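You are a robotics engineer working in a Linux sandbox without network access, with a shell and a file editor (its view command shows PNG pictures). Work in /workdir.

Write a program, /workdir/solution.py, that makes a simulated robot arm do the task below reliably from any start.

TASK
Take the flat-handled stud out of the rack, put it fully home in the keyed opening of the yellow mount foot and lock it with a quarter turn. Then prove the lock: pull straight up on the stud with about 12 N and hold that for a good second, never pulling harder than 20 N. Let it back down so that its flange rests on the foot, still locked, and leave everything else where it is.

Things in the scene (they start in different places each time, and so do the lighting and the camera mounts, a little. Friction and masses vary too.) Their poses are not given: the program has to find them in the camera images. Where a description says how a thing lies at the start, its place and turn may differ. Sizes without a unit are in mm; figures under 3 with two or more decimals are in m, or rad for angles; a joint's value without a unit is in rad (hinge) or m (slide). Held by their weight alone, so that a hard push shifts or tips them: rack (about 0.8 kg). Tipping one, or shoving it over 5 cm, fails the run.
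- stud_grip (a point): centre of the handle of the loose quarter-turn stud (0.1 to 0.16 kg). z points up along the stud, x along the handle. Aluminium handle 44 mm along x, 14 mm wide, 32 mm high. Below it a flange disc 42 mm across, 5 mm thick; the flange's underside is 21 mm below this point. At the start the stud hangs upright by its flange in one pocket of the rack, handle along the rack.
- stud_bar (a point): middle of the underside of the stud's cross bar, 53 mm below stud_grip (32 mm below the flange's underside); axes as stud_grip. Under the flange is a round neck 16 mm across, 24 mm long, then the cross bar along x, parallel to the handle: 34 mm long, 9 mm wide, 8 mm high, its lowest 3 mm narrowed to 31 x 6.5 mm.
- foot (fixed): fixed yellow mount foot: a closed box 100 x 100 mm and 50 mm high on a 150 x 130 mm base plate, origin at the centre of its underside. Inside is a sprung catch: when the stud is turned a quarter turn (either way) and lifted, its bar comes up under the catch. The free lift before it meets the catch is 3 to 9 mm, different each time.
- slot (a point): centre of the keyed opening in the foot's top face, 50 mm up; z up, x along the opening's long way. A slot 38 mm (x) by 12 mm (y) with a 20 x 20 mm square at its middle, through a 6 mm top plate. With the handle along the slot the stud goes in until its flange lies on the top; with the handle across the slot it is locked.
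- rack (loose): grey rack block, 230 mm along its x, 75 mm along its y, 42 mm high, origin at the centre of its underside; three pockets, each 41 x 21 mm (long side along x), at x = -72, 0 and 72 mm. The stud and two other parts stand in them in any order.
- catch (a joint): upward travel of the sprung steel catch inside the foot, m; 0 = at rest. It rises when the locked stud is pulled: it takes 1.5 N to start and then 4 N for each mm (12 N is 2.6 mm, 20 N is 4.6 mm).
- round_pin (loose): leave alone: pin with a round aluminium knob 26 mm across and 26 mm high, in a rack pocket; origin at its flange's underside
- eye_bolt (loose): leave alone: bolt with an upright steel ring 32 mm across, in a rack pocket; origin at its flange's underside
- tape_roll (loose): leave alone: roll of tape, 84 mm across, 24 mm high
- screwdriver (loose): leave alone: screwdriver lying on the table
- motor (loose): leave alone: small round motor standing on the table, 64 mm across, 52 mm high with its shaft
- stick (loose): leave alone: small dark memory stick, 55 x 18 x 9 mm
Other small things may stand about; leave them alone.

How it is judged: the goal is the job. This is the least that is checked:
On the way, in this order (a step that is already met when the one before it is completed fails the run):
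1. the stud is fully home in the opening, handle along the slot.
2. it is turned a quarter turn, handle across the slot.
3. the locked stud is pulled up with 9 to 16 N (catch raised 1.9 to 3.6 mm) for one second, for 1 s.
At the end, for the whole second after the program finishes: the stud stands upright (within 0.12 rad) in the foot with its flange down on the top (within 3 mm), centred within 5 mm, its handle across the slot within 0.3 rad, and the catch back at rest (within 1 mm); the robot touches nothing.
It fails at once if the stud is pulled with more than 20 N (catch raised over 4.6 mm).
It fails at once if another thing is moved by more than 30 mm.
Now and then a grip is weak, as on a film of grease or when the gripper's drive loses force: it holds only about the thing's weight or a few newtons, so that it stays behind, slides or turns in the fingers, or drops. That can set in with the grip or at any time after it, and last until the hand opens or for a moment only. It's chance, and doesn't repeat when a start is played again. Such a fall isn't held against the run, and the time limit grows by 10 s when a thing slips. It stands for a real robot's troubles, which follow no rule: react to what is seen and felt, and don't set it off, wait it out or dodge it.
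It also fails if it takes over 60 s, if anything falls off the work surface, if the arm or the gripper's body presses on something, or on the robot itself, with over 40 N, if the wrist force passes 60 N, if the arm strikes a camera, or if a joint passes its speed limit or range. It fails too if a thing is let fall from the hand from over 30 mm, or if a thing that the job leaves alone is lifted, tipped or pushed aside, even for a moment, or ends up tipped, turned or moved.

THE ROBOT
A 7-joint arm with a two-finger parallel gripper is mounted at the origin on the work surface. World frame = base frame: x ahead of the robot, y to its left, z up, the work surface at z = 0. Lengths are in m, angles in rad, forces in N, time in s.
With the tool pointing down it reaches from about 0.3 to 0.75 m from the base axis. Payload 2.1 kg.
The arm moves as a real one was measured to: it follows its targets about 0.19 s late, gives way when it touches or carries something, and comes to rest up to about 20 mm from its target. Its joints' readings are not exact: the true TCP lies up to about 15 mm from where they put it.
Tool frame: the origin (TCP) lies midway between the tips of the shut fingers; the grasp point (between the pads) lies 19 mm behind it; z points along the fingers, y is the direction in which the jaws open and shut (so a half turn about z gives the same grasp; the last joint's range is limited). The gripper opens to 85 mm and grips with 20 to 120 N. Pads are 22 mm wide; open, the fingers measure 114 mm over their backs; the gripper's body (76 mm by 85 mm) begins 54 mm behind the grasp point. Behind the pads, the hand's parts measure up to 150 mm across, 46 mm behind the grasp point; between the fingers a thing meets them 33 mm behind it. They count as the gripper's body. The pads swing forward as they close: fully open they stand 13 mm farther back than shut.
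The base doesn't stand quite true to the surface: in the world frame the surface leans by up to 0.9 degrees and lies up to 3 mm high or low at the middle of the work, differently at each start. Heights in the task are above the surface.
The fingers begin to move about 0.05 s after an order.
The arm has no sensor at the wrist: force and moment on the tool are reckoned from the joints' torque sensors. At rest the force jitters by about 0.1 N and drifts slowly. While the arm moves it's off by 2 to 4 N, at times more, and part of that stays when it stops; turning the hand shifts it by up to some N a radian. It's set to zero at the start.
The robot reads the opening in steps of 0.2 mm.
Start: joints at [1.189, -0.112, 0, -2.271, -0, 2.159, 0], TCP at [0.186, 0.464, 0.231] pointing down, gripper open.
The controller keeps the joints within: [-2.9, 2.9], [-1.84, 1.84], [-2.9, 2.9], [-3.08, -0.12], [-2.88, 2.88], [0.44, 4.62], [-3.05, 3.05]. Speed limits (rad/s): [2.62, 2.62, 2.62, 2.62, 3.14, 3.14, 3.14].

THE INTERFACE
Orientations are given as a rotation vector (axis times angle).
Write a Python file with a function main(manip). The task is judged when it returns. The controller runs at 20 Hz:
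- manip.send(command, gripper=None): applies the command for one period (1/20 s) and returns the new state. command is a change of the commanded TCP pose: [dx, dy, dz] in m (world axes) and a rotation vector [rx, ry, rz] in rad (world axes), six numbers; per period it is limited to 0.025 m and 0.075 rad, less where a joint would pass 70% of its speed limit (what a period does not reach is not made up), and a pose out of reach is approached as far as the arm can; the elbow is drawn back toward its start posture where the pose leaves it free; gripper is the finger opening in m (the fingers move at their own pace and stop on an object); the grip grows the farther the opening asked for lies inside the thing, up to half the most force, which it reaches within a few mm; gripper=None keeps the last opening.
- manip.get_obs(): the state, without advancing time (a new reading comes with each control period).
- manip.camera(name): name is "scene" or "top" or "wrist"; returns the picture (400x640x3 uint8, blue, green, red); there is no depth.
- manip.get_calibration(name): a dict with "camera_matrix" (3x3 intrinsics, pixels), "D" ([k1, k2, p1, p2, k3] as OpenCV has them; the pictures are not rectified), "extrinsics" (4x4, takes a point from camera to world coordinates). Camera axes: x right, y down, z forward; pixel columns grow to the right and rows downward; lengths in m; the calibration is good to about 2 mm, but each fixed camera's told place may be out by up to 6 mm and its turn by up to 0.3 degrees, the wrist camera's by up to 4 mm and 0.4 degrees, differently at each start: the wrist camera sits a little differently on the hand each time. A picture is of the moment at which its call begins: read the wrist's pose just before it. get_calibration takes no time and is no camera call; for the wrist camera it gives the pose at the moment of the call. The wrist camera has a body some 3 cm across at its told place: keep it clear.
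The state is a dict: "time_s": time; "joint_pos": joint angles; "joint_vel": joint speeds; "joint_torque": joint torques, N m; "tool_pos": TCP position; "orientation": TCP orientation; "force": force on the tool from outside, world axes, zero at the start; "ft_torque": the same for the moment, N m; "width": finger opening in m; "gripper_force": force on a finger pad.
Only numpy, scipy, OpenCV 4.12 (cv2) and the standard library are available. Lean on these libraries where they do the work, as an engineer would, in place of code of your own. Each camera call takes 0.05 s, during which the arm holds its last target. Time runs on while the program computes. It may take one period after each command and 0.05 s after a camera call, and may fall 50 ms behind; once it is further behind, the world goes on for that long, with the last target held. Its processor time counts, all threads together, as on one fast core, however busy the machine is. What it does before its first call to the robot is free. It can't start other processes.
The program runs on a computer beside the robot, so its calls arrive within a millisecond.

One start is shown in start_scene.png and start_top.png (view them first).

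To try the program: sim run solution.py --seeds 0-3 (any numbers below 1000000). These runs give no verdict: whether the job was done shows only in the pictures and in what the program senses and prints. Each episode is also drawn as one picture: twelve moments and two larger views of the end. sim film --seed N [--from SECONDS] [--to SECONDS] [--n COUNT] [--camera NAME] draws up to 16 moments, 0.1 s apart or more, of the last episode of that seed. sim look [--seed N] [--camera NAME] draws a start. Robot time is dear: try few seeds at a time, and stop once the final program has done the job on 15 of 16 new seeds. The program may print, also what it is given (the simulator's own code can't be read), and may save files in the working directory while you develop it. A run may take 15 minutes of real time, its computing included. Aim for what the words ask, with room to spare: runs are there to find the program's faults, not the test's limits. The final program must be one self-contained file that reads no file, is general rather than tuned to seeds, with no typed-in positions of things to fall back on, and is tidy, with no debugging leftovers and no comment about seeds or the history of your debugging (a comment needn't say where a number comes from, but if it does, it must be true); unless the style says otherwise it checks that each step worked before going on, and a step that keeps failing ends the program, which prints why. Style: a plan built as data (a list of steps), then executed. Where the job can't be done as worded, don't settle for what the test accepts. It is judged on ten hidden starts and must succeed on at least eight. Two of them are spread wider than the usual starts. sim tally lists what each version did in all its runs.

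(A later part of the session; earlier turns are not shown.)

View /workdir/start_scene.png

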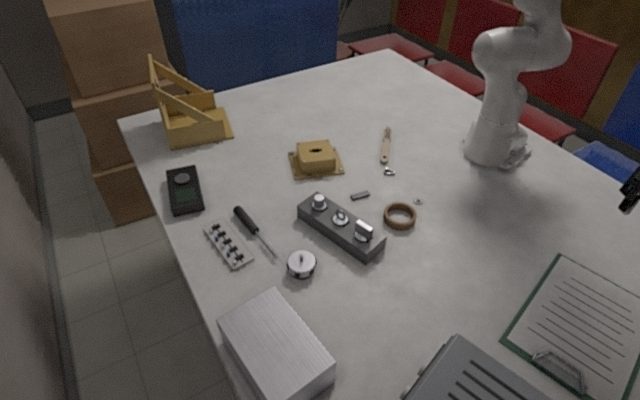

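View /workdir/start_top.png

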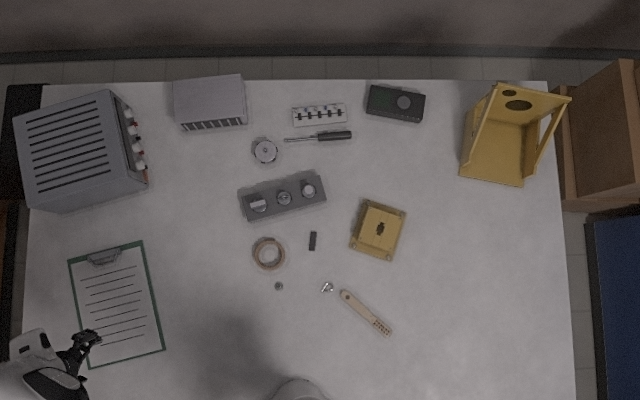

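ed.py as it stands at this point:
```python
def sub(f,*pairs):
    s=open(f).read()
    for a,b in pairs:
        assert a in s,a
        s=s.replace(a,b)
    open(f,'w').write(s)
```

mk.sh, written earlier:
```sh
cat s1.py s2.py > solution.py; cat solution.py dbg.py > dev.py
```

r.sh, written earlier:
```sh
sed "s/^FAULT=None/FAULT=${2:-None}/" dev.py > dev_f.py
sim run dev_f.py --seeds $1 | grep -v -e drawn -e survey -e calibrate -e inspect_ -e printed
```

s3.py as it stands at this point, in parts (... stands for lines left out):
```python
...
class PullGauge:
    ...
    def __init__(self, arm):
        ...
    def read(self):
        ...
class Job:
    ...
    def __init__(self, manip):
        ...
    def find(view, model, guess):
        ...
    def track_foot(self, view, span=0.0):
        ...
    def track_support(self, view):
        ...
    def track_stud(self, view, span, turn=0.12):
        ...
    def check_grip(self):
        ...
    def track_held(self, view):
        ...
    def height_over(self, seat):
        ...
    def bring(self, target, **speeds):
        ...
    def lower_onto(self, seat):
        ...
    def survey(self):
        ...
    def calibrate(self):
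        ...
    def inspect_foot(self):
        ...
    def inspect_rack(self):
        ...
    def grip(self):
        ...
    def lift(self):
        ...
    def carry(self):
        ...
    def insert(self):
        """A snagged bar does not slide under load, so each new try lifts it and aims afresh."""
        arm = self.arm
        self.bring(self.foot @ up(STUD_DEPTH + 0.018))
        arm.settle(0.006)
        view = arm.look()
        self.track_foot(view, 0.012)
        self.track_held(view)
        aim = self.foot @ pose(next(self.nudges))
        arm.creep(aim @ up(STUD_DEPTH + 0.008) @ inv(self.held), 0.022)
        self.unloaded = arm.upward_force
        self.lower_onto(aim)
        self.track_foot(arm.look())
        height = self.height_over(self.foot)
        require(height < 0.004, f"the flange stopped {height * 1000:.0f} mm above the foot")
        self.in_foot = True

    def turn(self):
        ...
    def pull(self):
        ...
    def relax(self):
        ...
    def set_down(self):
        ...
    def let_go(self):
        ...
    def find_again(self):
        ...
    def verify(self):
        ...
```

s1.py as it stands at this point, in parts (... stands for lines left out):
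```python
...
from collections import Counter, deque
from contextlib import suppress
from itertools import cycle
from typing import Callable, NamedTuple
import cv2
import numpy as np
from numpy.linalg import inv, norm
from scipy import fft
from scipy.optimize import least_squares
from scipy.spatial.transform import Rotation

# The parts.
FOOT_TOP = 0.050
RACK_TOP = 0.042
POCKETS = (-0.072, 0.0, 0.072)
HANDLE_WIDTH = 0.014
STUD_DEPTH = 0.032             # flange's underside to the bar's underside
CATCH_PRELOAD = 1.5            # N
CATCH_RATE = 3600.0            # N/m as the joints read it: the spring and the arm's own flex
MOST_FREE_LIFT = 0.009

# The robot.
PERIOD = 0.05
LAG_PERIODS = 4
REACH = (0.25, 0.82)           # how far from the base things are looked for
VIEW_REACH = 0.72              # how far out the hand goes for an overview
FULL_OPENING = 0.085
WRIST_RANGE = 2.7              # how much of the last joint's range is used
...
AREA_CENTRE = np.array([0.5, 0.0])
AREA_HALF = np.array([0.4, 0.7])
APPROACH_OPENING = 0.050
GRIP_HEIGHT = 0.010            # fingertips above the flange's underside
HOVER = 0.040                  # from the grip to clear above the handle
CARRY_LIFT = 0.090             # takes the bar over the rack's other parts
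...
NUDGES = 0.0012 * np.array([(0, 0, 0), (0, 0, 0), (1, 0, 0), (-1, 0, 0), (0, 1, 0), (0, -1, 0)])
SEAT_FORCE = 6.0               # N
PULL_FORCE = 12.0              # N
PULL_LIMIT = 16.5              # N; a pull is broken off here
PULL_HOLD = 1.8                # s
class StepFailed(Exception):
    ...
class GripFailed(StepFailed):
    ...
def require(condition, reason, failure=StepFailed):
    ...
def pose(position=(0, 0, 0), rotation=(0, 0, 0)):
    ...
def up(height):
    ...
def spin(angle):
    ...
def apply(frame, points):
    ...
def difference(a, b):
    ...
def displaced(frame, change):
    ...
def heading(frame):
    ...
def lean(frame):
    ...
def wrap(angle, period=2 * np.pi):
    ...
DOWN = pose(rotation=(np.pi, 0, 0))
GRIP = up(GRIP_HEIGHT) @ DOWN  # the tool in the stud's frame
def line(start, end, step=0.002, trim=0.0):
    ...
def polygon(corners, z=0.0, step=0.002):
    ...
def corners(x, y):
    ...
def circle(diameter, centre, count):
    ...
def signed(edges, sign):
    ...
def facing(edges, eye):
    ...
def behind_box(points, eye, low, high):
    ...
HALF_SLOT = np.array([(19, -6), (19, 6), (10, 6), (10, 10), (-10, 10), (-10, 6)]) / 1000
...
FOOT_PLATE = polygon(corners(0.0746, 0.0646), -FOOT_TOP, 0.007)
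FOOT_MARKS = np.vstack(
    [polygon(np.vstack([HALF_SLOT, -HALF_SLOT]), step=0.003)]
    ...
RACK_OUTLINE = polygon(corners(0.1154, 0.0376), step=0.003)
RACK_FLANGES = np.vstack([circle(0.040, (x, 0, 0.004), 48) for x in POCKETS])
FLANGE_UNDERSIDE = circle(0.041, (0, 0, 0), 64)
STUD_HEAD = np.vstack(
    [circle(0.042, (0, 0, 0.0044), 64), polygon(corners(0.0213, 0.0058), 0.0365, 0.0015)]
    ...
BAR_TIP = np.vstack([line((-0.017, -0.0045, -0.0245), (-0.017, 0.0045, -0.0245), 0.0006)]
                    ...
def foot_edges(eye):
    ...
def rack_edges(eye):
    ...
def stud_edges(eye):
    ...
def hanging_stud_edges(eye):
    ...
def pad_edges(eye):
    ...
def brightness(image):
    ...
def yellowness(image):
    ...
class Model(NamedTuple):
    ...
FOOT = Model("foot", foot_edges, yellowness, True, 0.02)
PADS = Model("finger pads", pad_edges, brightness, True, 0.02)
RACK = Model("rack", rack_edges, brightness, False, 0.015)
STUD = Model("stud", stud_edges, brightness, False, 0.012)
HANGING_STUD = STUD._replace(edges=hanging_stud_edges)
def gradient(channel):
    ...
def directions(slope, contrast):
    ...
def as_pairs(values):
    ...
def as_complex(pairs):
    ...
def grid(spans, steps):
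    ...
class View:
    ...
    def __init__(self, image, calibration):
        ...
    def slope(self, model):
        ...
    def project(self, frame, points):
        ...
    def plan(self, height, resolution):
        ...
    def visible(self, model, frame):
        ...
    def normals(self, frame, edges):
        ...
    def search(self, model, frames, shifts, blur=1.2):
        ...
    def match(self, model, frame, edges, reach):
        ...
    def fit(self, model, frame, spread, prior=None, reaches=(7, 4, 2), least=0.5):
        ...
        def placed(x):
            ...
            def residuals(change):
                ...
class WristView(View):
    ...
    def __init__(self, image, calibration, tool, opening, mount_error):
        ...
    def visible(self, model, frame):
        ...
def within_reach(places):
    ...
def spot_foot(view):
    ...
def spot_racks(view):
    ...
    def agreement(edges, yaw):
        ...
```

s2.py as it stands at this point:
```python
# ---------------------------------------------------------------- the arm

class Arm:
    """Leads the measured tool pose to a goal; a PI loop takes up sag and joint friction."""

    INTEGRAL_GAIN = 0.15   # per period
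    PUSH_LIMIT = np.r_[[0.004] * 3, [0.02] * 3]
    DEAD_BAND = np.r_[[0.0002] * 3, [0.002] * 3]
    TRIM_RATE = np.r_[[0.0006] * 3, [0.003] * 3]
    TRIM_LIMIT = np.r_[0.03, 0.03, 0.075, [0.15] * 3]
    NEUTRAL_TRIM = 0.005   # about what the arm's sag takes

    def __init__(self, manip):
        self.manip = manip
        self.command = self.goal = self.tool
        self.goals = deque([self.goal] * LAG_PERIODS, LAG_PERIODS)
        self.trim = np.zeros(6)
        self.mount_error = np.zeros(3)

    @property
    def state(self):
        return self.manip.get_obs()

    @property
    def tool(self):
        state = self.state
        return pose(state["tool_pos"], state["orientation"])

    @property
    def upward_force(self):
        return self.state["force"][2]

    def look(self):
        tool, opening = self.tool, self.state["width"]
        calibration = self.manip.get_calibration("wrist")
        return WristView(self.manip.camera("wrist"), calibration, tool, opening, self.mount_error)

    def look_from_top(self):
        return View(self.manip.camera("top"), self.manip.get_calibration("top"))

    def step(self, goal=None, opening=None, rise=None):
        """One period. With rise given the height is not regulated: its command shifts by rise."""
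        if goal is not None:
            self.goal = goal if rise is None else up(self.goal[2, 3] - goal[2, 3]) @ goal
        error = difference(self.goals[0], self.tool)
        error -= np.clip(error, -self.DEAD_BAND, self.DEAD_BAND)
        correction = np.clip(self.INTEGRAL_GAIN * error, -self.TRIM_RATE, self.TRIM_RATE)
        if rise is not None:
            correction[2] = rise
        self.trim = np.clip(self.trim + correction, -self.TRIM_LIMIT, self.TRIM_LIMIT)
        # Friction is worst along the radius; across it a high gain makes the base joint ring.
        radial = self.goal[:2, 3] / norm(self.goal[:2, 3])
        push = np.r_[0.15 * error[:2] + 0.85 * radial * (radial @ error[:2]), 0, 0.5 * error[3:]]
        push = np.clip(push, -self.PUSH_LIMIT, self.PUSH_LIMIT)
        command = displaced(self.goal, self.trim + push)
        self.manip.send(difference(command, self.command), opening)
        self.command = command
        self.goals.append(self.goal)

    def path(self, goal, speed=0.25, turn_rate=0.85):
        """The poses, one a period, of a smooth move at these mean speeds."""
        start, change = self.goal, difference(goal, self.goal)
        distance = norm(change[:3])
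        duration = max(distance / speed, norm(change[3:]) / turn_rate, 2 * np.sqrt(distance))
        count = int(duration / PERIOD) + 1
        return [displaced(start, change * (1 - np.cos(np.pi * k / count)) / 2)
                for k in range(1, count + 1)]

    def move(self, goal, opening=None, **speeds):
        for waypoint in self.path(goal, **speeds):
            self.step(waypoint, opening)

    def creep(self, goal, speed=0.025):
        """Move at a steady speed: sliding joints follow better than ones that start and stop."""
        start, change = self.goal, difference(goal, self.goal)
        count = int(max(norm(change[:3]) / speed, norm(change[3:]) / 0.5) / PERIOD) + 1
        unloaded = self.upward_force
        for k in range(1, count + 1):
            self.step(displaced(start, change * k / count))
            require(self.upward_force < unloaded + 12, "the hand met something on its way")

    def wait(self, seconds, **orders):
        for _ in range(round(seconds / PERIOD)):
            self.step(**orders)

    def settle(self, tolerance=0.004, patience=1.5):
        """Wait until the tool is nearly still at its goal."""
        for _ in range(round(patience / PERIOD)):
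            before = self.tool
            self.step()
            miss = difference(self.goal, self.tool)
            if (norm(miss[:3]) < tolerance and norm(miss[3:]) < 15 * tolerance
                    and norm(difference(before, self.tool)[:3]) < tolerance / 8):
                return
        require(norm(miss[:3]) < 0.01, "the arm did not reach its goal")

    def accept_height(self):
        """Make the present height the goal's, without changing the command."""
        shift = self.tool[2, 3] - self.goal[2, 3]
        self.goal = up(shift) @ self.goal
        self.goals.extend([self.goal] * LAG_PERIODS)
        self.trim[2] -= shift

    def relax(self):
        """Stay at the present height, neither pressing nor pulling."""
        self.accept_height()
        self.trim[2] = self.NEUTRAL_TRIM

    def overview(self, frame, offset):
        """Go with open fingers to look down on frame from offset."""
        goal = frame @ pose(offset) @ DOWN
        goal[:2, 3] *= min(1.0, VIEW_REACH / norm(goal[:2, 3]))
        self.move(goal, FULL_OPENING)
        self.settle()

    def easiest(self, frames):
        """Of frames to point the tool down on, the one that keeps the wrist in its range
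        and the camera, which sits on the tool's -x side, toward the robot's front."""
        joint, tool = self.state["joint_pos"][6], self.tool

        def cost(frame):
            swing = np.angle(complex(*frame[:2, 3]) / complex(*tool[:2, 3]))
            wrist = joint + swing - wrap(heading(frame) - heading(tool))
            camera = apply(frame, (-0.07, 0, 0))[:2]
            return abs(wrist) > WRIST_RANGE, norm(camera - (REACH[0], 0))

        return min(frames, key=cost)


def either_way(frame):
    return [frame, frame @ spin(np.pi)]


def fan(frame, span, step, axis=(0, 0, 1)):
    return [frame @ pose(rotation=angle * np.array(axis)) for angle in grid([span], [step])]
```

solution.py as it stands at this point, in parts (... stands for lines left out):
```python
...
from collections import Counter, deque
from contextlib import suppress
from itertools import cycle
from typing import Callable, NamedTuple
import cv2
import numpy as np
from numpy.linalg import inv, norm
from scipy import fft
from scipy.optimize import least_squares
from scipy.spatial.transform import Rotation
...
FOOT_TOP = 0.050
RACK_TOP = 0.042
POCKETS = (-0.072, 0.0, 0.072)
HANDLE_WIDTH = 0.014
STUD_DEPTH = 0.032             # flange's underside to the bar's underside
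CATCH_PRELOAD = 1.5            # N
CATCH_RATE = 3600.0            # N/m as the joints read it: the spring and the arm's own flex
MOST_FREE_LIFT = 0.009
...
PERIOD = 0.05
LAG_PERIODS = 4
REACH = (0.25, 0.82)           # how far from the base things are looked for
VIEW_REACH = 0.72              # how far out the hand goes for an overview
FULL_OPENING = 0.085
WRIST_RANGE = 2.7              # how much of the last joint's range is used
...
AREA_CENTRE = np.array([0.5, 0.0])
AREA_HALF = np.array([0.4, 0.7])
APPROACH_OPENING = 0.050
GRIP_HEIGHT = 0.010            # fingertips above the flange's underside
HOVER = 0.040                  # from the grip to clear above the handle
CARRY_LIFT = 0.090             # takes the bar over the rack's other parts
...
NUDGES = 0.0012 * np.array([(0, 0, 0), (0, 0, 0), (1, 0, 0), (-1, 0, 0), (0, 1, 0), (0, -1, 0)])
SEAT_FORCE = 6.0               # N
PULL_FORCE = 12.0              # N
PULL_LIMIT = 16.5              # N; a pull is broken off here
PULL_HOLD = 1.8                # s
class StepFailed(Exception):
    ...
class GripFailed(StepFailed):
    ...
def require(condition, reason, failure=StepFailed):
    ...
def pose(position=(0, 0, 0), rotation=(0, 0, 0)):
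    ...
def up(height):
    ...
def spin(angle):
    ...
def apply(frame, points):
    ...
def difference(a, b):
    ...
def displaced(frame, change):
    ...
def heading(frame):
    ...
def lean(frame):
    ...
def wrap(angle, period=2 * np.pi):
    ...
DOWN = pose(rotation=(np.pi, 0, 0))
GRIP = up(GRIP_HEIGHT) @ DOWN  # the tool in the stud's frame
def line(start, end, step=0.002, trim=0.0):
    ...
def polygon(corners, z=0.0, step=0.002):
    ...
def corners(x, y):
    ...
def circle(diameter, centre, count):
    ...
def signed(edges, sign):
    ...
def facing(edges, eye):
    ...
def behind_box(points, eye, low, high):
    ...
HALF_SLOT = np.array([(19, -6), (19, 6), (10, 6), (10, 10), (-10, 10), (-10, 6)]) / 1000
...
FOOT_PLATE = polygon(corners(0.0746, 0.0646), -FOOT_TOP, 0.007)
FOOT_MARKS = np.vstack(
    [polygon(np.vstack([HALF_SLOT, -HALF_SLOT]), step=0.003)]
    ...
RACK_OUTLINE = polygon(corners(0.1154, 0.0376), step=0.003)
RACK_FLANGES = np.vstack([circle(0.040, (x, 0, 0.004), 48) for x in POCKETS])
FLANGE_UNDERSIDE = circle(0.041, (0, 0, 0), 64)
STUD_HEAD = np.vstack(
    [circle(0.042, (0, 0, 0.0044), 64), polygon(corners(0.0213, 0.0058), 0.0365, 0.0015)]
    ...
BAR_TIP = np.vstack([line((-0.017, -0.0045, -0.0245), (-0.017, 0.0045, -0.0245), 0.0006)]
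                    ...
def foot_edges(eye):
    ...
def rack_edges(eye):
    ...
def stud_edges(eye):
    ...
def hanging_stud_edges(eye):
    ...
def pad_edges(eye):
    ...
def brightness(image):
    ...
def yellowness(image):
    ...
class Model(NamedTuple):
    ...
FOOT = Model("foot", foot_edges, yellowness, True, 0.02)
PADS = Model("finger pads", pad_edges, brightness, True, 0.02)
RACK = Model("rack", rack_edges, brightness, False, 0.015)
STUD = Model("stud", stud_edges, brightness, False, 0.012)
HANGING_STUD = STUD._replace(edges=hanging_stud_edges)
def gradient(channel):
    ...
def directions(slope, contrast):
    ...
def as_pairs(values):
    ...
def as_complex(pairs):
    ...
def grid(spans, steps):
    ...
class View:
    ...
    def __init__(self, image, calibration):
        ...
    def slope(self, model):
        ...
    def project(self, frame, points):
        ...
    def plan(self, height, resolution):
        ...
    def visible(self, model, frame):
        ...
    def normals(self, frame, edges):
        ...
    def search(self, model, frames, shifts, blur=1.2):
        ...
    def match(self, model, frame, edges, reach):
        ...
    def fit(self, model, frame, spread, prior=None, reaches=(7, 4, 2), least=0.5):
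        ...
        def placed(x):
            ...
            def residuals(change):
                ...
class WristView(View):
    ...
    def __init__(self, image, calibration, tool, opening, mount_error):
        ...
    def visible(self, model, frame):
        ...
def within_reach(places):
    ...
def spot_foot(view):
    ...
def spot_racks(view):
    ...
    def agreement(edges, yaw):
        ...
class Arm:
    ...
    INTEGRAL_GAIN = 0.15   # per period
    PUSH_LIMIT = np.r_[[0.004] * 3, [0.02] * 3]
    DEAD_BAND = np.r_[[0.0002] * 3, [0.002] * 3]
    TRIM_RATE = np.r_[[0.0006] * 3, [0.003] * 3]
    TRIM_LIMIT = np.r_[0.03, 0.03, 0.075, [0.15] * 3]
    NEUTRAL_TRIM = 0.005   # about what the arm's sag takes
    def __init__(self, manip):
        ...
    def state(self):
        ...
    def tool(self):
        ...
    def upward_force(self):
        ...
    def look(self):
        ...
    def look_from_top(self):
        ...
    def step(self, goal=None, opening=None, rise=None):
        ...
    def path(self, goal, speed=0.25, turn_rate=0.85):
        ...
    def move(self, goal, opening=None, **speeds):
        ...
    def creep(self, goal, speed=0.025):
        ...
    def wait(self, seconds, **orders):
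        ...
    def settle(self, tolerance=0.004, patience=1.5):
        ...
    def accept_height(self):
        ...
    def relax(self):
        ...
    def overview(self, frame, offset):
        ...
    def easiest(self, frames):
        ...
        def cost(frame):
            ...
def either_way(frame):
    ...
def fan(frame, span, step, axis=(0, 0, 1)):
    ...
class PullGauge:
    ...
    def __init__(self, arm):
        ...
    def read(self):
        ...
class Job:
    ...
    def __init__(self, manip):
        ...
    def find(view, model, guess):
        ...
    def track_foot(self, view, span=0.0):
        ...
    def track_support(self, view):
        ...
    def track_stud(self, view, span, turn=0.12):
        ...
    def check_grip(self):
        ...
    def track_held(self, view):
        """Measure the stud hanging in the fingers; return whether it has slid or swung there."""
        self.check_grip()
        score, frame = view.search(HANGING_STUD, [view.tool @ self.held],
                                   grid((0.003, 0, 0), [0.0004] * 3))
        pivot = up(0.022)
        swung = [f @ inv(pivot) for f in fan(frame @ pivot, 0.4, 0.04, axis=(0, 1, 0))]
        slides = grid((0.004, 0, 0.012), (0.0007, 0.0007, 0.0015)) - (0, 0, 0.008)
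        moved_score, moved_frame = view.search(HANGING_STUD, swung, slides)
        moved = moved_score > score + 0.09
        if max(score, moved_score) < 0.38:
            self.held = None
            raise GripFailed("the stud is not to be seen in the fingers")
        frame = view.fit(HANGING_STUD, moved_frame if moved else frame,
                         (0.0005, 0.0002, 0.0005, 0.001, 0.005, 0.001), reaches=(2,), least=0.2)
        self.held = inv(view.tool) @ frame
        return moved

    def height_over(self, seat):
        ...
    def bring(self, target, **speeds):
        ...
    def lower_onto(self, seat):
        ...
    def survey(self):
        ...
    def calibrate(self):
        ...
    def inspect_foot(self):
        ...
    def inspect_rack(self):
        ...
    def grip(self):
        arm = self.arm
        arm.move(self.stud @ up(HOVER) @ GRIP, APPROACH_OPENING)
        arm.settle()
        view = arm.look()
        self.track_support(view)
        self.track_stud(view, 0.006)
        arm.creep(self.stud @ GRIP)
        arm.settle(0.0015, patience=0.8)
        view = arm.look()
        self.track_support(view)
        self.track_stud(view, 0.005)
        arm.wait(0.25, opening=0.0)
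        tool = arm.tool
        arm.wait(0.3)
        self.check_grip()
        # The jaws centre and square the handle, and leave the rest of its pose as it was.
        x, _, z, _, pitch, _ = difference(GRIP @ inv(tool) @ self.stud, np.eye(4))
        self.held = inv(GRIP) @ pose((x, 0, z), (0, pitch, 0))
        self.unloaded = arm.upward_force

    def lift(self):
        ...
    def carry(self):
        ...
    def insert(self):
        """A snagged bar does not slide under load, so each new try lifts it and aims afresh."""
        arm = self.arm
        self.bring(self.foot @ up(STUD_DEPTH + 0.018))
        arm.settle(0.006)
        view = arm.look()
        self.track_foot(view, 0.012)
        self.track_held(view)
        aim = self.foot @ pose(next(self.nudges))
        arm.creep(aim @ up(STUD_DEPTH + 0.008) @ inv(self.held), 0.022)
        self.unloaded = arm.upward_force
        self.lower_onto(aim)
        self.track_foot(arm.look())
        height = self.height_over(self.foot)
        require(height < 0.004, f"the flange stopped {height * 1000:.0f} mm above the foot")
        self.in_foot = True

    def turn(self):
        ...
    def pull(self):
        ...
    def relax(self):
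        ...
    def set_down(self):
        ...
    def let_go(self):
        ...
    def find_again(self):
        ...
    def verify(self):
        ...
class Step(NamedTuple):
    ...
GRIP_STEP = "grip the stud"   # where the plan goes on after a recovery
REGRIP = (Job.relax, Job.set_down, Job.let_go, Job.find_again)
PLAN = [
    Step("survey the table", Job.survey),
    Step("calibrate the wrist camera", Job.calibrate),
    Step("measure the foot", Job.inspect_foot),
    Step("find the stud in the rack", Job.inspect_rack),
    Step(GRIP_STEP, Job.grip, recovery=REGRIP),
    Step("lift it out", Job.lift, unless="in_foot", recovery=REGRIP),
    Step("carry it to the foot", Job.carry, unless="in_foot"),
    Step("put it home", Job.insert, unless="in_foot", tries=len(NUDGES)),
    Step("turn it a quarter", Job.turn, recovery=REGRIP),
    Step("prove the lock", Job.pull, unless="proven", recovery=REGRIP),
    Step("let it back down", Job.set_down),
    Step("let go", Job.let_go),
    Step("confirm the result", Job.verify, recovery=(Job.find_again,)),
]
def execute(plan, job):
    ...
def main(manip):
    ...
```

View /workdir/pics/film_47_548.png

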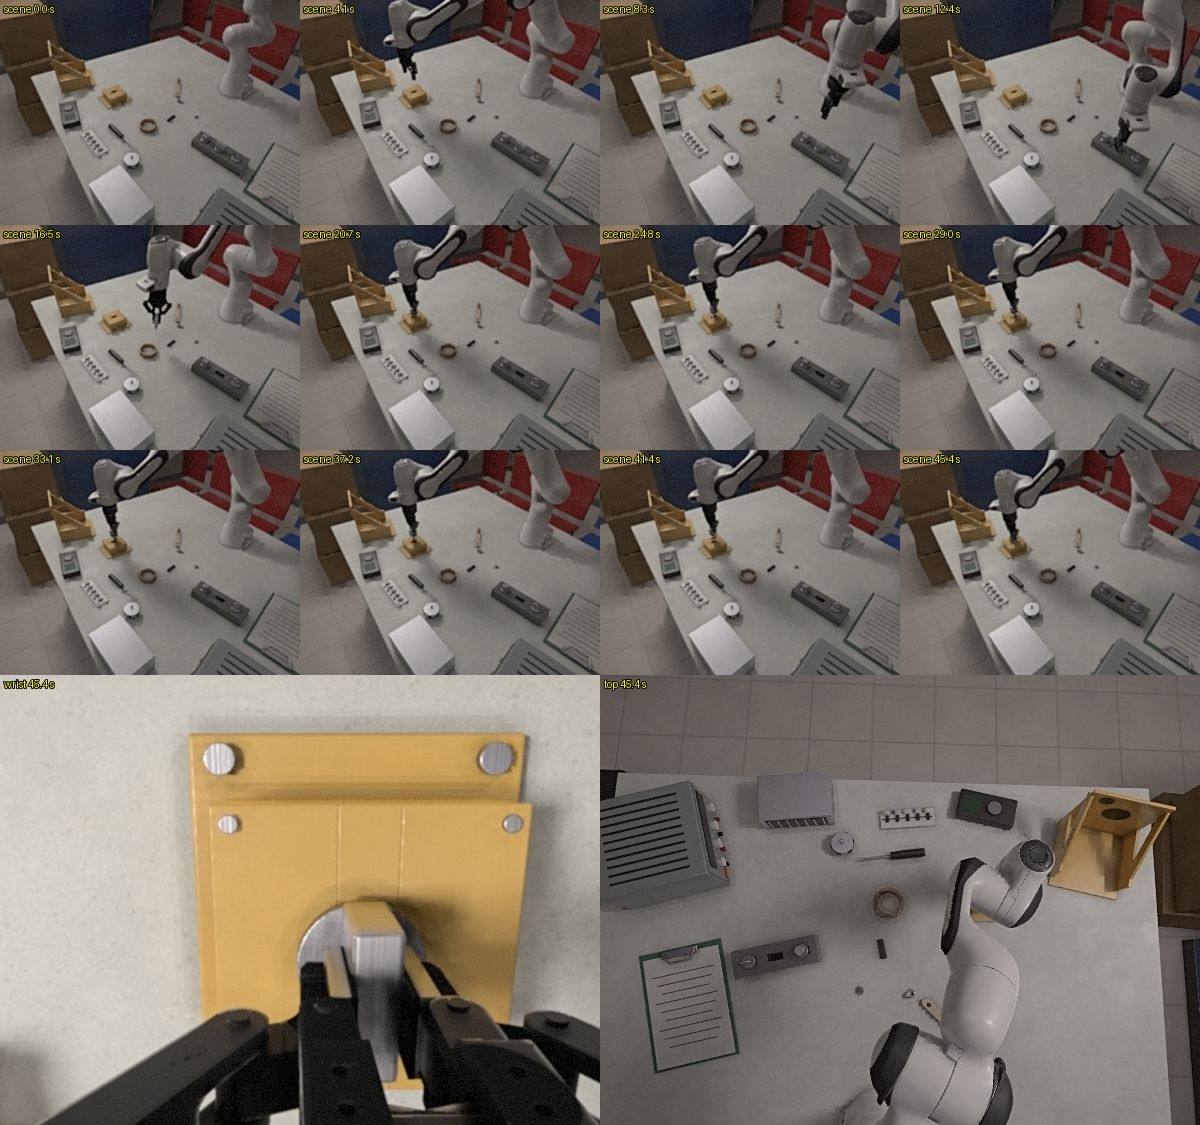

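```bash
cd /workdir; python3 - <<'E'
from ed import sub
sub('s3.py',('''        require(height < 0.004, f"the flange stopped {height * 1000:.0f} mm above the foot")
        self.in_foot = True
''','''        self.in_foot = height < NECK_LENGTH - 0.004
        require(self.in_foot, "the stud snagged on the slot's rim")
        # With the neck in, only the flange can stop the stud; let go, it settles flat.
        require(abs(height) < 0.0025,
                f"the stud has shifted by {height * 1000:.0f} mm in the fingers", GripFailed)
'''))
sub('s1.py',("STUD_DEPTH =","NECK_LENGTH = 0.024\nSTUD_DEPTH ="))
sub('s2.py',("""        if rise is not None:
            correction[2]""","""        # In a fast move the error is mostly lag, which must not wind the trim up.
        correction[np.abs(difference(self.goal, self.goals[0])) > self.FAST] *= 0.2
        if rise is not None:
            correction[2]"""),("    NEUTRAL_TRIM =","    FAST = np.r_[[0.008] * 3, [0.05] * 3]   # travel of the goal within the arm's lag\n    NEUTRAL_TRIM ="))
E
sh mk.sh; sh r.sh 548 "('carry',.8,.04,.0142)"; sh r.sh 20 "('insert',2.6,.09,.0145)"
```

```text
seed 548: ran (35.72 s, 0.52 s of it while the program computed)
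  peaks (forces smoothed over 0.04 s; joint_speed as a share of its limit): {'wrist_N': 13.72, 'joint_speed': 0.39}
       [0.25, 0.69, 0.37]
       stud score 0.61
       stud score 0.61
    13.8 grip held [ 1.0 -0.0  1.7 -0.1] w13.0
       same 0.58 other 0.58 [-1.2] [-0.5  2.5  0.0]
    14.8 lift held [-0.1 -0.2  1.6 -0.2] w13.0
    17.4 carry held [-0.1 -0.2  1.6 -0.2] rel [-7.3 -0.8 78.0 -0.5  0.4  1.2] w13.0
       same 0.55 other 0.56 [0.4] [-0.3  1.0  0.0]
       seat [ 1.2 -0.8 -0.4 -0.1 -0.3 -0.1]
    22.2 insert held [ 0.5 -0.1  1.6 -0.5] rel [ 1.5 -1.7  0.1 -0.2 -0.3 -0.1] w13.0
    24.5 turn held [ 0.5 -0.1  1.6 -0.5] rel [  0.1  -0.0   0.3   0.1  -0.2 -90.8] w13.0
    held the pull: 12.5 N by force, 11.9 N by catch travel
       free lift 4.0
    30.5 pull held [ 0.5 -0.1  1.6 -0.5] rel [ -0.2   0.0   7.2  -0.2   0.2 -90.1] w13.0
       seat [-0.5  0.7  0.2  0.1  0.1 -0.1]
    33.0 set_down held [ 0.5 -0.1  1.6 -0.5] rel [  0.9   0.3   0.1   0.2   0.1 -90.1] w13.0
    34.3 let_go  w50.0
       stud score 0.69
    the stud rests 1.9 mm from the slot's centre, 0.04 rad from straight across
    34.4 verify  w50.0
    done: the stud is locked in the foot and the lock is proven
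    d/r_7629.pkl
1 run
seed 20: ran (48.58 s, 0.48 s of it while the program computed)
  peaks (forces smoothed over 0.04 s; joint_speed as a share of its limit): {'wrist_N': 14.19, 'joint_speed': 0.4}
       [0.77, 0.33, 0.22]
       stud score 0.55
       stud score 0.55
    13.2 grip held [ 0.6 -0.0  1.4  0.1] w13.0
       same 0.63 other 0.63 [-0.0] [-0.0  1.0  0.0]
    14.2 lift held [0.9 0.1 1.5 0.2] w13.0
    16.5 carry held [0.9 0.1 1.5 0.2] rel [-2.6  2.2 79.0 -0.4  0.3  1.2] w13.4
       same 0.60 other 0.63 [-0.8] [-1.0 -0.5  2.3]
       seat [ 0.1 -0.5 27.9  0.0 -0.0 -0.1]
    19.8 insert held [0.2 0.0 1.4 0.2] rel [ 0.4 -0.9 28.4  0.0 -0.1 -0.1] w11.6
    could not put it home: the stud snagged on the slot's rim
       same 0.22 other 0.43 [-3.2] [ -2.3 -20.2  -6.9]
       seat [ 0.5 -1.4 33.0  0.1  0.2 -0.1]
    24.4 insert held [ -2.2   0.0 -18.8  -6.6] rel [ 0.8 -1.3 33.8  0.1  0.2 -0.1] w11.6
    could not put it home: the stud snagged on the slot's rim
       same 0.44 other 0.51 [-0.0] [-1.3 -0.9 13.8]
       seat [ 1.6 -0.7  5.9 -0.0  0.1 -0.1]
    28.5 insert held [ -2.1   0.0 -18.8  -6.6] rel [ 3.1 -1.6  5.9  0.0  0.1 -0.1] w11.6
    could not put it home: the stud has shifted by 6 mm in the fingers
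    28.5 relax held [ -2.1   0.0 -18.8  -6.6] rel [ 3.1 -1.6  5.9  0.0  0.1 -0.1] w11.6
       seat [ 3.1 -1.6  5.9  0.0  0.1 -0.1]
    29.0 set_down held [ -2.1   0.0 -18.8  -6.6] rel [ 2.5 -1.2  6.5 -0.0  0.0 -0.1] w11.6
    30.3 let_go  w50.0
       stud score 0.61
    31.4 find_again  w50.0
       stud score 0.60
       stud score 0.63
    35.6 grip held [-1.0 -0.0  1.2  0.1] w13.0
    37.9 turn held [-1.0 -0.0  1.2  0.1] rel [  1.6   0.2  -0.3  -0.0  -0.2 -90.8] w13.0
    held the pull: 12.0 N by force, 12.0 N by catch travel
       free lift 4.5
    43.3 pull held [-1.0 -0.0  1.2  0.1] rel [  0.0  -0.3   7.2   0.1  -0.0 -89.9] w13.0
       seat [-1.6 -2.9 -0.6 -0.4  0.2  0.0]
    45.9 set_down held [-1.0 -0.0  1.2  0.1] rel [ -1.7   1.3  -0.4  -0.2   0.2 -89.9] w13.0
    47.2 let_go  w50.0
       stud score 0.54
    the stud rests 1.8 mm from the slot's centre, 0.05 rad from straight across
    47.2 verify  w50.0
    done: the stud is locked in the foot and the lock is proven
    d/r_1675.pkl
1 run
```

```bash
cd /workdir; python3 - <<'E'
from ed import sub
s=open('s3.py').read()
a=s.index("        self.track_foot(arm.look())\n        height"); b=s.index("    def turn")
s=s[:a]+'''        view = arm.look()
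        self.track_foot(view)
        as_expected = abs(self.height_over(self.foot)) < 0.0025
        if not as_expected:
            self.track_held(view)
        self.in_foot = self.height_over(self.foot) < NECK_LENGTH * 2 / 3
        require(self.in_foot, "the stud snagged on the slot's rim")
        # With the neck in, only the flange can stop the stud; let go, it settles flat.
        require(as_expected, "the stud has shifted in the fingers", GripFailed)

'''+s[b:]
open('s3.py','w').write(s)
sub('s3.py',("grid((0.004, 0, 0.012), (0.0007, 0.0007, 0.0015)) - (0, 0, 0.008)","grid((0.004, 0, 0.015), (0.0007, 0.0007, 0.0015)) - (0, 0, 0.011)"))
E
sh mk.sh; sh r.sh 20 "('insert',2.6,.09,.0145)" | grep -e seed -e could -e same -e done -e giving; sim run solution.py --seeds 1000-1007 | grep -v -e printed -e drawn
```

```text
seed 20: ran (39.57 s, 0.52 s of it while the program computed)
       same 0.63 other 0.63 [-0.0] [-0.0 -0.5  0.0]
       same 0.46 other 0.60 [0.4] [ 0.8 -3.5  2.3]
       same 0.20 other 0.54 [-3.2] [ -0.8 -23.1   2.3]
    could not put it home: the stud has shifted in the fingers
    done: the stud is locked in the foot and the lock is proven
seed 1000: ran (41.52 s, 0.57 s of it while the program computed)
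  peaks (forces smoothed over 0.04 s; joint_speed as a share of its limit): {'wrist_N': 13.67, 'joint_speed': 0.39}
    could not prove the lock: the stud slid in the fingers
    held the pull: 12.2 N by force, 11.7 N by catch travel
    the stud rests 1.6 mm from the slot's centre, 0.05 rad from straight across
    done: the stud is locked in the foot and the lock is proven
seed 1001: ran (32.72 s, 0.52 s of it while the program computed)
  peaks (forces smoothed over 0.04 s; joint_speed as a share of its limit): {'wrist_N': 13.48, 'joint_speed': 0.38}
    held the pull: 12.5 N by force, 11.8 N by catch travel
    the stud rests 0.5 mm from the slot's centre, 0.02 rad from straight across
    done: the stud is locked in the foot and the lock is proven
seed 1002: ran (33.02 s, 0.53 s of it while the program computed)
  peaks (forces smoothed over 0.04 s; joint_speed as a share of its limit): {'wrist_N': 13.6, 'joint_speed': 0.39}
    held the pull: 12.1 N by force, 11.9 N by catch travel
    the stud rests 2.2 mm from the slot's centre, 0.03 rad from straight across
    done: the stud is locked in the foot and the lock is proven
seed 1003: ran (30.92 s, 0.52 s of it while the program computed)
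  peaks (forces smoothed over 0.04 s; joint_speed as a share of its limit): {'wrist_N': 13.63, 'joint_speed': 0.4}
    held the pull: 12.1 N by force, 12.2 N by catch travel
    the stud rests 0.6 mm from the slot's centre, 0.02 rad from straight across
    done: the stud is locked in the foot and the lock is proven
seed 1004: ran (31.76 s, 0.51 s of it while the program computed)
  peaks (forces smoothed over 0.04 s; joint_speed as a share of its limit): {'wrist_N': 13.07, 'joint_speed': 0.39}
    held the pull: 11.6 N by force, 11.8 N by catch travel
    the stud rests 1.6 mm from the slot's centre, 0.04 rad from straight across
    done: the stud is locked in the foot and the lock is proven
seed 1005: ran (31.8 s, 0.55 s of it while the program computed)
  peaks (forces smoothed over 0.04 s; joint_speed as a share of its limit): {'wrist_N': 13.98, 'joint_speed': 0.41}
    held the pull: 12.2 N by force, 12.1 N by catch travel
    the stud rests 2.8 mm from the slot's centre, 0.01 rad from straight across
    done: the stud is locked in the foot and the lock is proven
seed 1006: ran (33.35 s, 0.5 s of it while the program computed)
  peaks (forces smoothed over 0.04 s; joint_speed as a share of its limit): {'wrist_N': 14.03, 'joint_speed': 0.39}
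    held the pull: 12.6 N by force, 12.3 N by catch travel
    the stud rests 1.7 mm from the slot's centre, 0.05 rad from straight across
    done: the stud is locked in the foot and the lock is proven
seed 1007: ran (34.13 s, 0.47 s of it while the program computed)
  peaks (forces smoothed over 0.04 s; joint_speed as a share of its limit): {'wrist_N': 14.29, 'joint_speed': 0.4}
    held the pull: 12.0 N by force, 12.4 N by catch travel
    the stud rests 1.8 mm from the slot's centre, 0.01 rad from straight across
    done: the stud is locked in the foot and the lock is proven
8 run
```

```bash
cd /workdir; sim run solution.py --seeds 1008-1015 | grep -v -e printed -e drawn; sim tally | tail -5; python3 - <<'E'
import cv2,glob,numpy as np
o=[cv2.resize(cv2.imread(glob.glob(f'/workdir/pics/film_*_{s}.png')[0])[675:],None,fx=.5,fy=.5,interpolation=cv2.INTER_AREA) for s in range(1000,1016)]
o+=[o[0]*0]*2
cv2.imwrite('/workdir/m.png',np.vstack([np.hstack(o[i:i+3]) for i in range(0,18,3)]))
E
sed -n 1,60p solution.py; grep -n -i -e seed -e debug -e 'open(' solution.py; awk 'length>100' solution.py; wc -l solution.py
```

View /workdir/m.png

```text
seed 1008: ran (32.08 s, 0.38 s of it while the program computed)
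  peaks (forces smoothed over 0.04 s; joint_speed as a share of its limit): {'wrist_N': 13.88, 'joint_speed': 0.4}
    held the pull: 11.8 N by force, 12.5 N by catch travel
    the stud rests 0.7 mm from the slot's centre, 0.03 rad from straight across
    done: the stud is locked in the foot and the lock is proven
seed 1009: ran (31.86 s, 0.41 s of it while the program computed)
  peaks (forces smoothed over 0.04 s; joint_speed as a share of its limit): {'wrist_N': 15.37, 'joint_speed': 0.39}
    held the pull: 11.1 N by force, 12.7 N by catch travel
    the stud rests 0.9 mm from the slot's centre, 0.00 rad from straight across
    done: the stud is locked in the foot and the lock is proven
seed 1010: ran (31.67 s, 0.42 s of it while the program computed)
  peaks (forces smoothed over 0.04 s; joint_speed as a share of its limit): {'wrist_N': 13.16, 'joint_speed': 0.41}
    held the pull: 12.7 N by force, 11.6 N by catch travel
    the stud rests 2.5 mm from the slot's centre, 0.04 rad from straight across
    done: the stud is locked in the foot and the lock is proven
seed 1011: ran (30.89 s, 0.39 s of it while the program computed)
  peaks (forces smoothed over 0.04 s; joint_speed as a share of its limit): {'wrist_N': 13.54, 'joint_speed': 0.65}
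    held the pull: 13.3 N by force, 11.8 N by catch travel
    the stud rests 3.2 mm from the slot's centre, 0.00 rad from straight across
    done: the stud is locked in the foot and the lock is proven
seed 1012: ran (43.28 s, 0.47 s of it while the program computed)
  peaks (forces smoothed over 0.04 s; joint_speed as a share of its limit): {'wrist_N': 13.8, 'joint_speed': 0.39}
    could not lift it out: the stud slid in the fingers
    held the pull: 12.9 N by force, 11.8 N by catch travel
    the stud rests 1.2 mm from the slot's centre, 0.01 rad from straight across
    done: the stud is locked in the foot and the lock is proven
seed 1013: ran (31.46 s, 0.51 s of it while the program computed)
  peaks (forces smoothed over 0.04 s; joint_speed as a share of its limit): {'wrist_N': 12.82, 'joint_speed': 0.38}
    held the pull: 12.1 N by force, 12.0 N by catch travel
    the stud rests 0.2 mm from the slot's centre, 0.00 rad from straight across
    done: the stud is locked in the foot and the lock is proven
seed 1014: ran (31.38 s, 0.48 s of it while the program computed)
  peaks (forces smoothed over 0.04 s; joint_speed as a share of its limit): {'wrist_N': 14.15, 'joint_speed': 0.4}
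    held the pull: 11.5 N by force, 12.2 N by catch travel
    the stud rests 2.8 mm from the slot's centre, 0.02 rad from straight across
    done: the stud is locked in the foot and the lock is proven
seed 1015: ran (34.09 s, 0.44 s of it while the program computed)
  peaks (forces smoothed over 0.04 s; joint_speed as a share of its limit): {'wrist_N': 13.51, 'joint_speed': 0.4}
    held the pull: 12.7 N by force, 11.3 N by catch travel
    the stud rests 2.0 mm from the slot's centre, 0.02 rad from straight across
    done: the stud is locked in the foot and the lock is proven
8 run
version 20, dev.py: 1 runs, on seeds 548; peak wrist force 14 N, highest fall 0 mm, largest shift of a thing to be left alone 0 mm
version 21, dev_f.py: 1 runs, on seeds 548; peak wrist force 14 N, highest fall 0 mm, largest shift of a thing to be left alone 0 mm
version 22, dev_f.py: 1 runs, on seeds 20; peak wrist force 14 N, highest fall 16 mm, largest shift of a thing to be left alone 1 mm
version 23, dev_f.py: 1 runs, on seeds 20; peak wrist force 13 N, highest fall 13 mm, largest shift of a thing to be left alone 1 mm
version 24, solution.py as it stands: 16 runs, on seeds 1000-1015; peak wrist force 15 N, highest fall 0 mm, largest shift of a thing to be left alone 2 mm
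"""Move the quarter-turn stud from the rack into the mount foot, lock it and prove the lock.

The top camera finds the rack and the foot roughly. Everything precise comes from fitting
edge models to wrist pictures. The job itself is the list PLAN at the end of the file.

Poses are 4x4 matrices, lengths in m. Frames, all with z up and x the long way:
foot: centre of the slot; rack: centre of its top; stud: centre of the flange's underside.
"""
from collections import Counter, deque
from contextlib import suppress
from itertools import cycle
from typing import Callable, NamedTuple

import cv2
import numpy as np
from numpy.linalg import inv, norm
from scipy import fft
from scipy.optimize import least_squares
from scipy.spatial.transform import Rotation

# The parts.
FOOT_TOP = 0.050
RACK_TOP = 0.042
POCKETS = (-0.072, 0.0, 0.072)
HANDLE_WIDTH = 0.014
NECK_LENGTH = 0.024
STUD_DEPTH = 0.032             # flange's underside to the bar's underside
CATCH_PRELOAD = 1.5            # N
CATCH_RATE = 3600.0            # N/m as the joints read it: the spring and the arm's own flex
MOST_FREE_LIFT = 0.009

# The robot.
PERIOD = 0.05
LAG_PERIODS = 4
REACH = (0.25, 0.82)           # how far from the base things are looked for
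VIEW_REACH = 0.72              # how far out the hand goes for an overview
FULL_OPENING = 0.085
WRIST_RANGE = 2.7              # how much of the last joint's range is used

# The job.
AREA_CENTRE = np.array([0.5, 0.0])
AREA_HALF = np.array([0.4, 0.7])
APPROACH_OPENING = 0.050
GRIP_HEIGHT = 0.010            # fingertips above the flange's underside
HOVER = 0.040                  # from the grip to clear above the handle
CARRY_LIFT = 0.090             # takes the bar over the rack's other parts
# Shifts of the aim at the slot, one for each try.
NUDGES = 0.0012 * np.array([(0, 0, 0), (0, 0, 0), (1, 0, 0), (-1, 0, 0), (0, 1, 0), (0, -1, 0)])
SEAT_FORCE = 6.0               # N
PULL_FORCE = 12.0              # N
PULL_LIMIT = 16.5              # N; a pull is broken off here
PULL_HOLD = 1.8                # s


class StepFailed(Exception):
    """A step did not have the effect it should have."""


class GripFailed(StepFailed):
    """A failure that only a fresh grip can mend."""
951 solution.py
```

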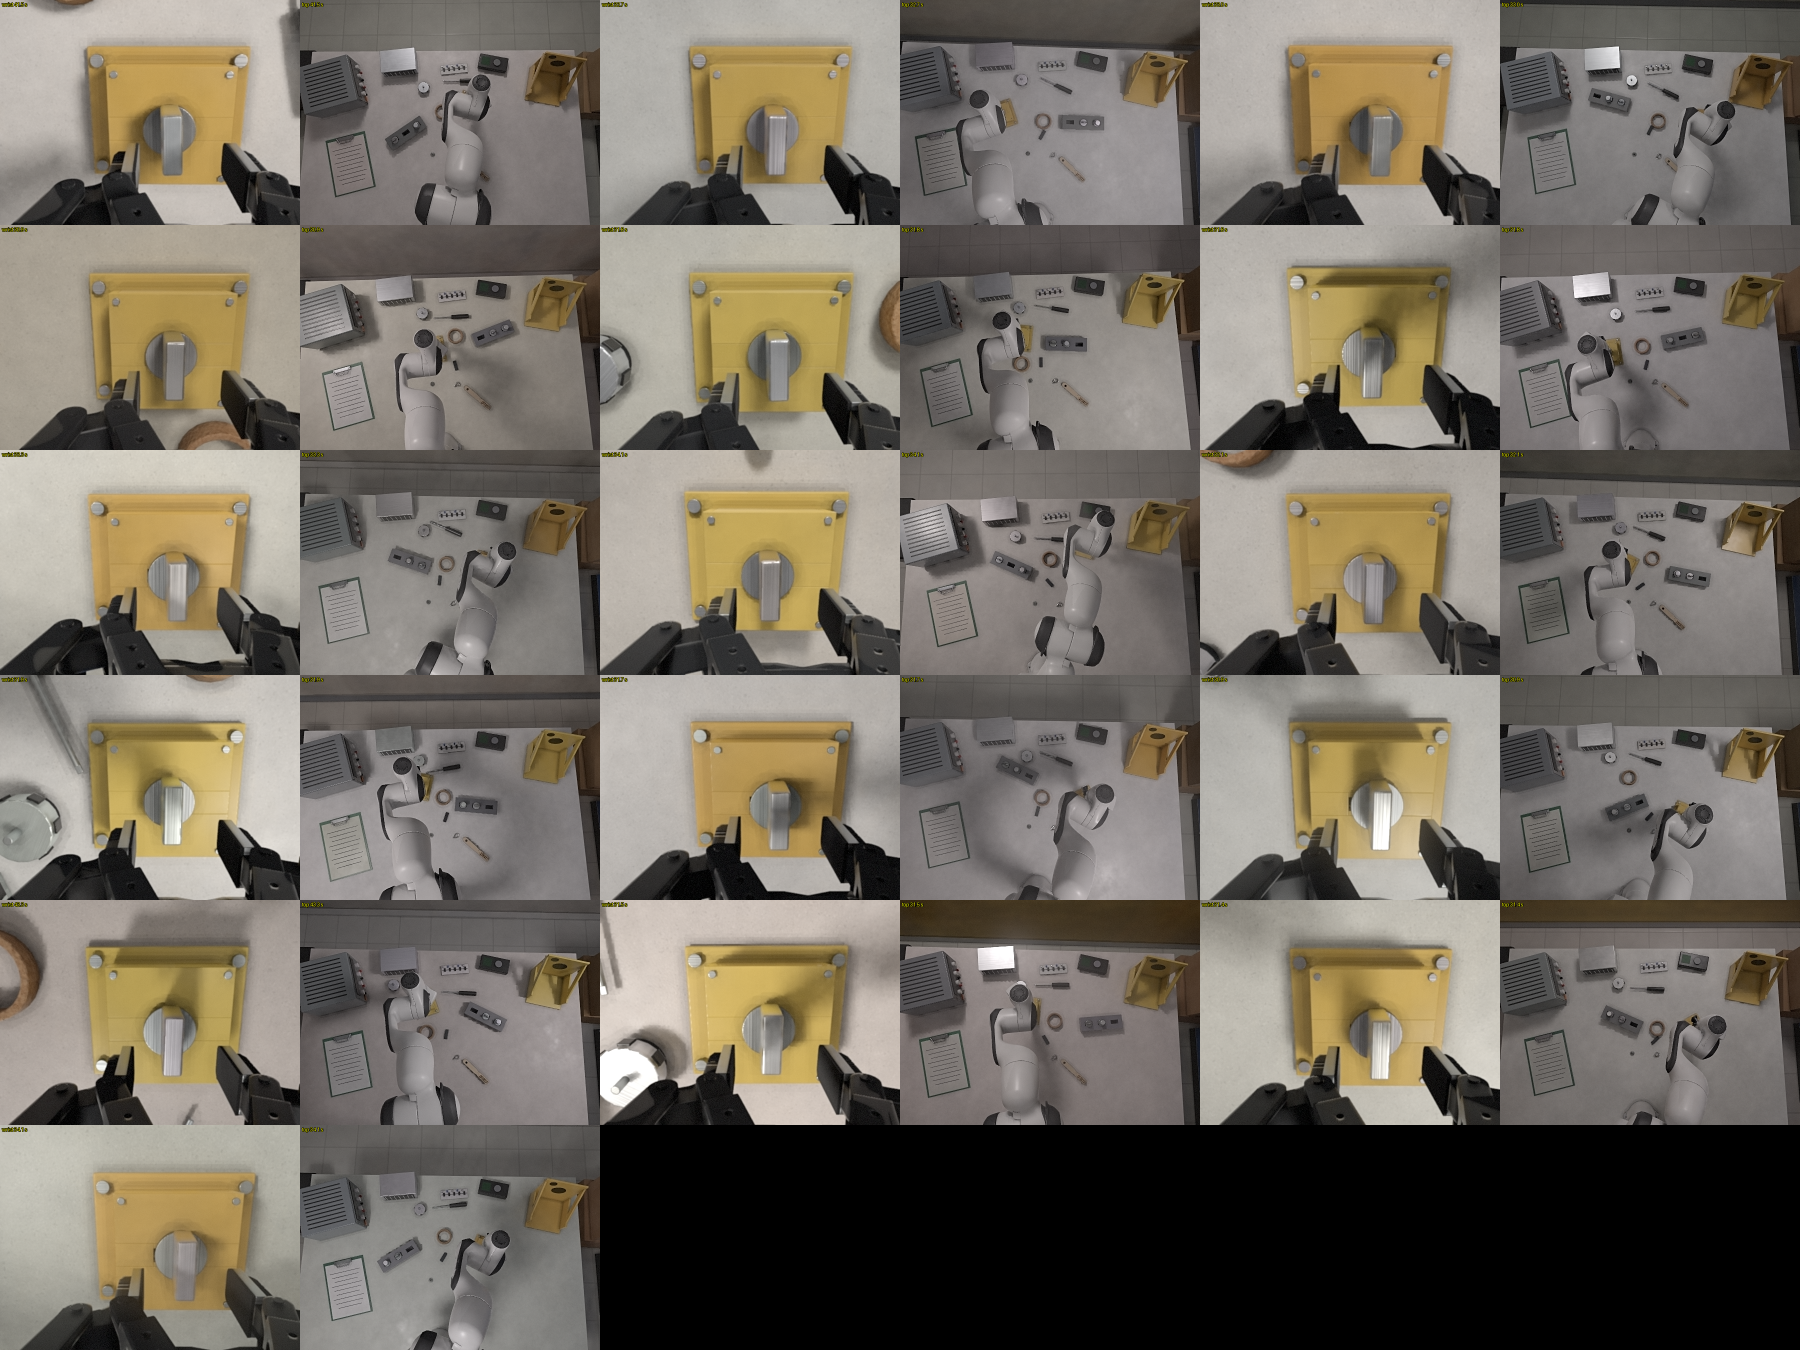

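```bash
cd /workdir; sim tally; mkdir -p scratch; mv base.py fit.py ed.py dbg.py dev*.py ov.py rp.py p[0-9]*.py s[1-4].py t[0-9].py *.sh m.png m2.png d scratch/; rm -rf __pycache__; ls
```

```text
versions 1-12: 35 runs
version 13, dev_f.py: 1 runs, on seeds 19; peak wrist force 6 N, highest fall 0 mm, largest shift of a thing to be left alone 1 mm
version 14, dev_f.py: 1 runs, on seeds 15; peak wrist force 13 N, highest fall 0 mm, largest shift of a thing to be left alone 1 mm
version 15, dev_f.py: 1 runs, on seeds 16; peak wrist force 14 N, highest fall 0 mm, largest shift of a thing to be left alone 1 mm
version 16, dev_f.py: 1 runs, on seeds 17; peak wrist force 13 N, highest fall 2 mm, largest shift of a thing to be left alone 1 mm
version 17, dev_f.py: 1 runs, on seeds 18; peak wrist force 14 N, highest fall 0 mm, largest shift of a thing to be left alone 1 mm
version 18, dev_f.py: 1 runs, on seeds 19; peak wrist force 14 N, highest fall 8 mm, largest shift of a thing to be left alone 1 mm
version 19, solution.py: 6 runs, on seeds 502,521,526,533,541,548; peak wrist force 25 N, highest fall 0 mm, largest shift of a thing to be left alone 2 mm
version 20, dev.py: 1 runs, on seeds 548; peak wrist force 14 N, highest fall 0 mm, largest shift of a thing to be left alone 0 mm
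version 21, dev_f.py: 1 runs, on seeds 548; peak wrist force 14 N, highest fall 0 mm, largest shift of a thing to be left alone 0 mm
version 22, dev_f.py: 1 runs, on seeds 20; peak wrist force 14 N, highest fall 16 mm, largest shift of a thing to be left alone 1 mm
version 23, dev_f.py: 1 runs, on seeds 20; peak wrist force 13 N, highest fall 13 mm, largest shift of a thing to be left alone 1 mm
version 24, solution.py as it stands: 16 runs, on seeds 1000-1015; peak wrist force 15 N, highest fall 0 mm, largest shift of a thing to be left alone 2 mm
pics
scratch
solution.py
start_scene.png
start_top.png
```

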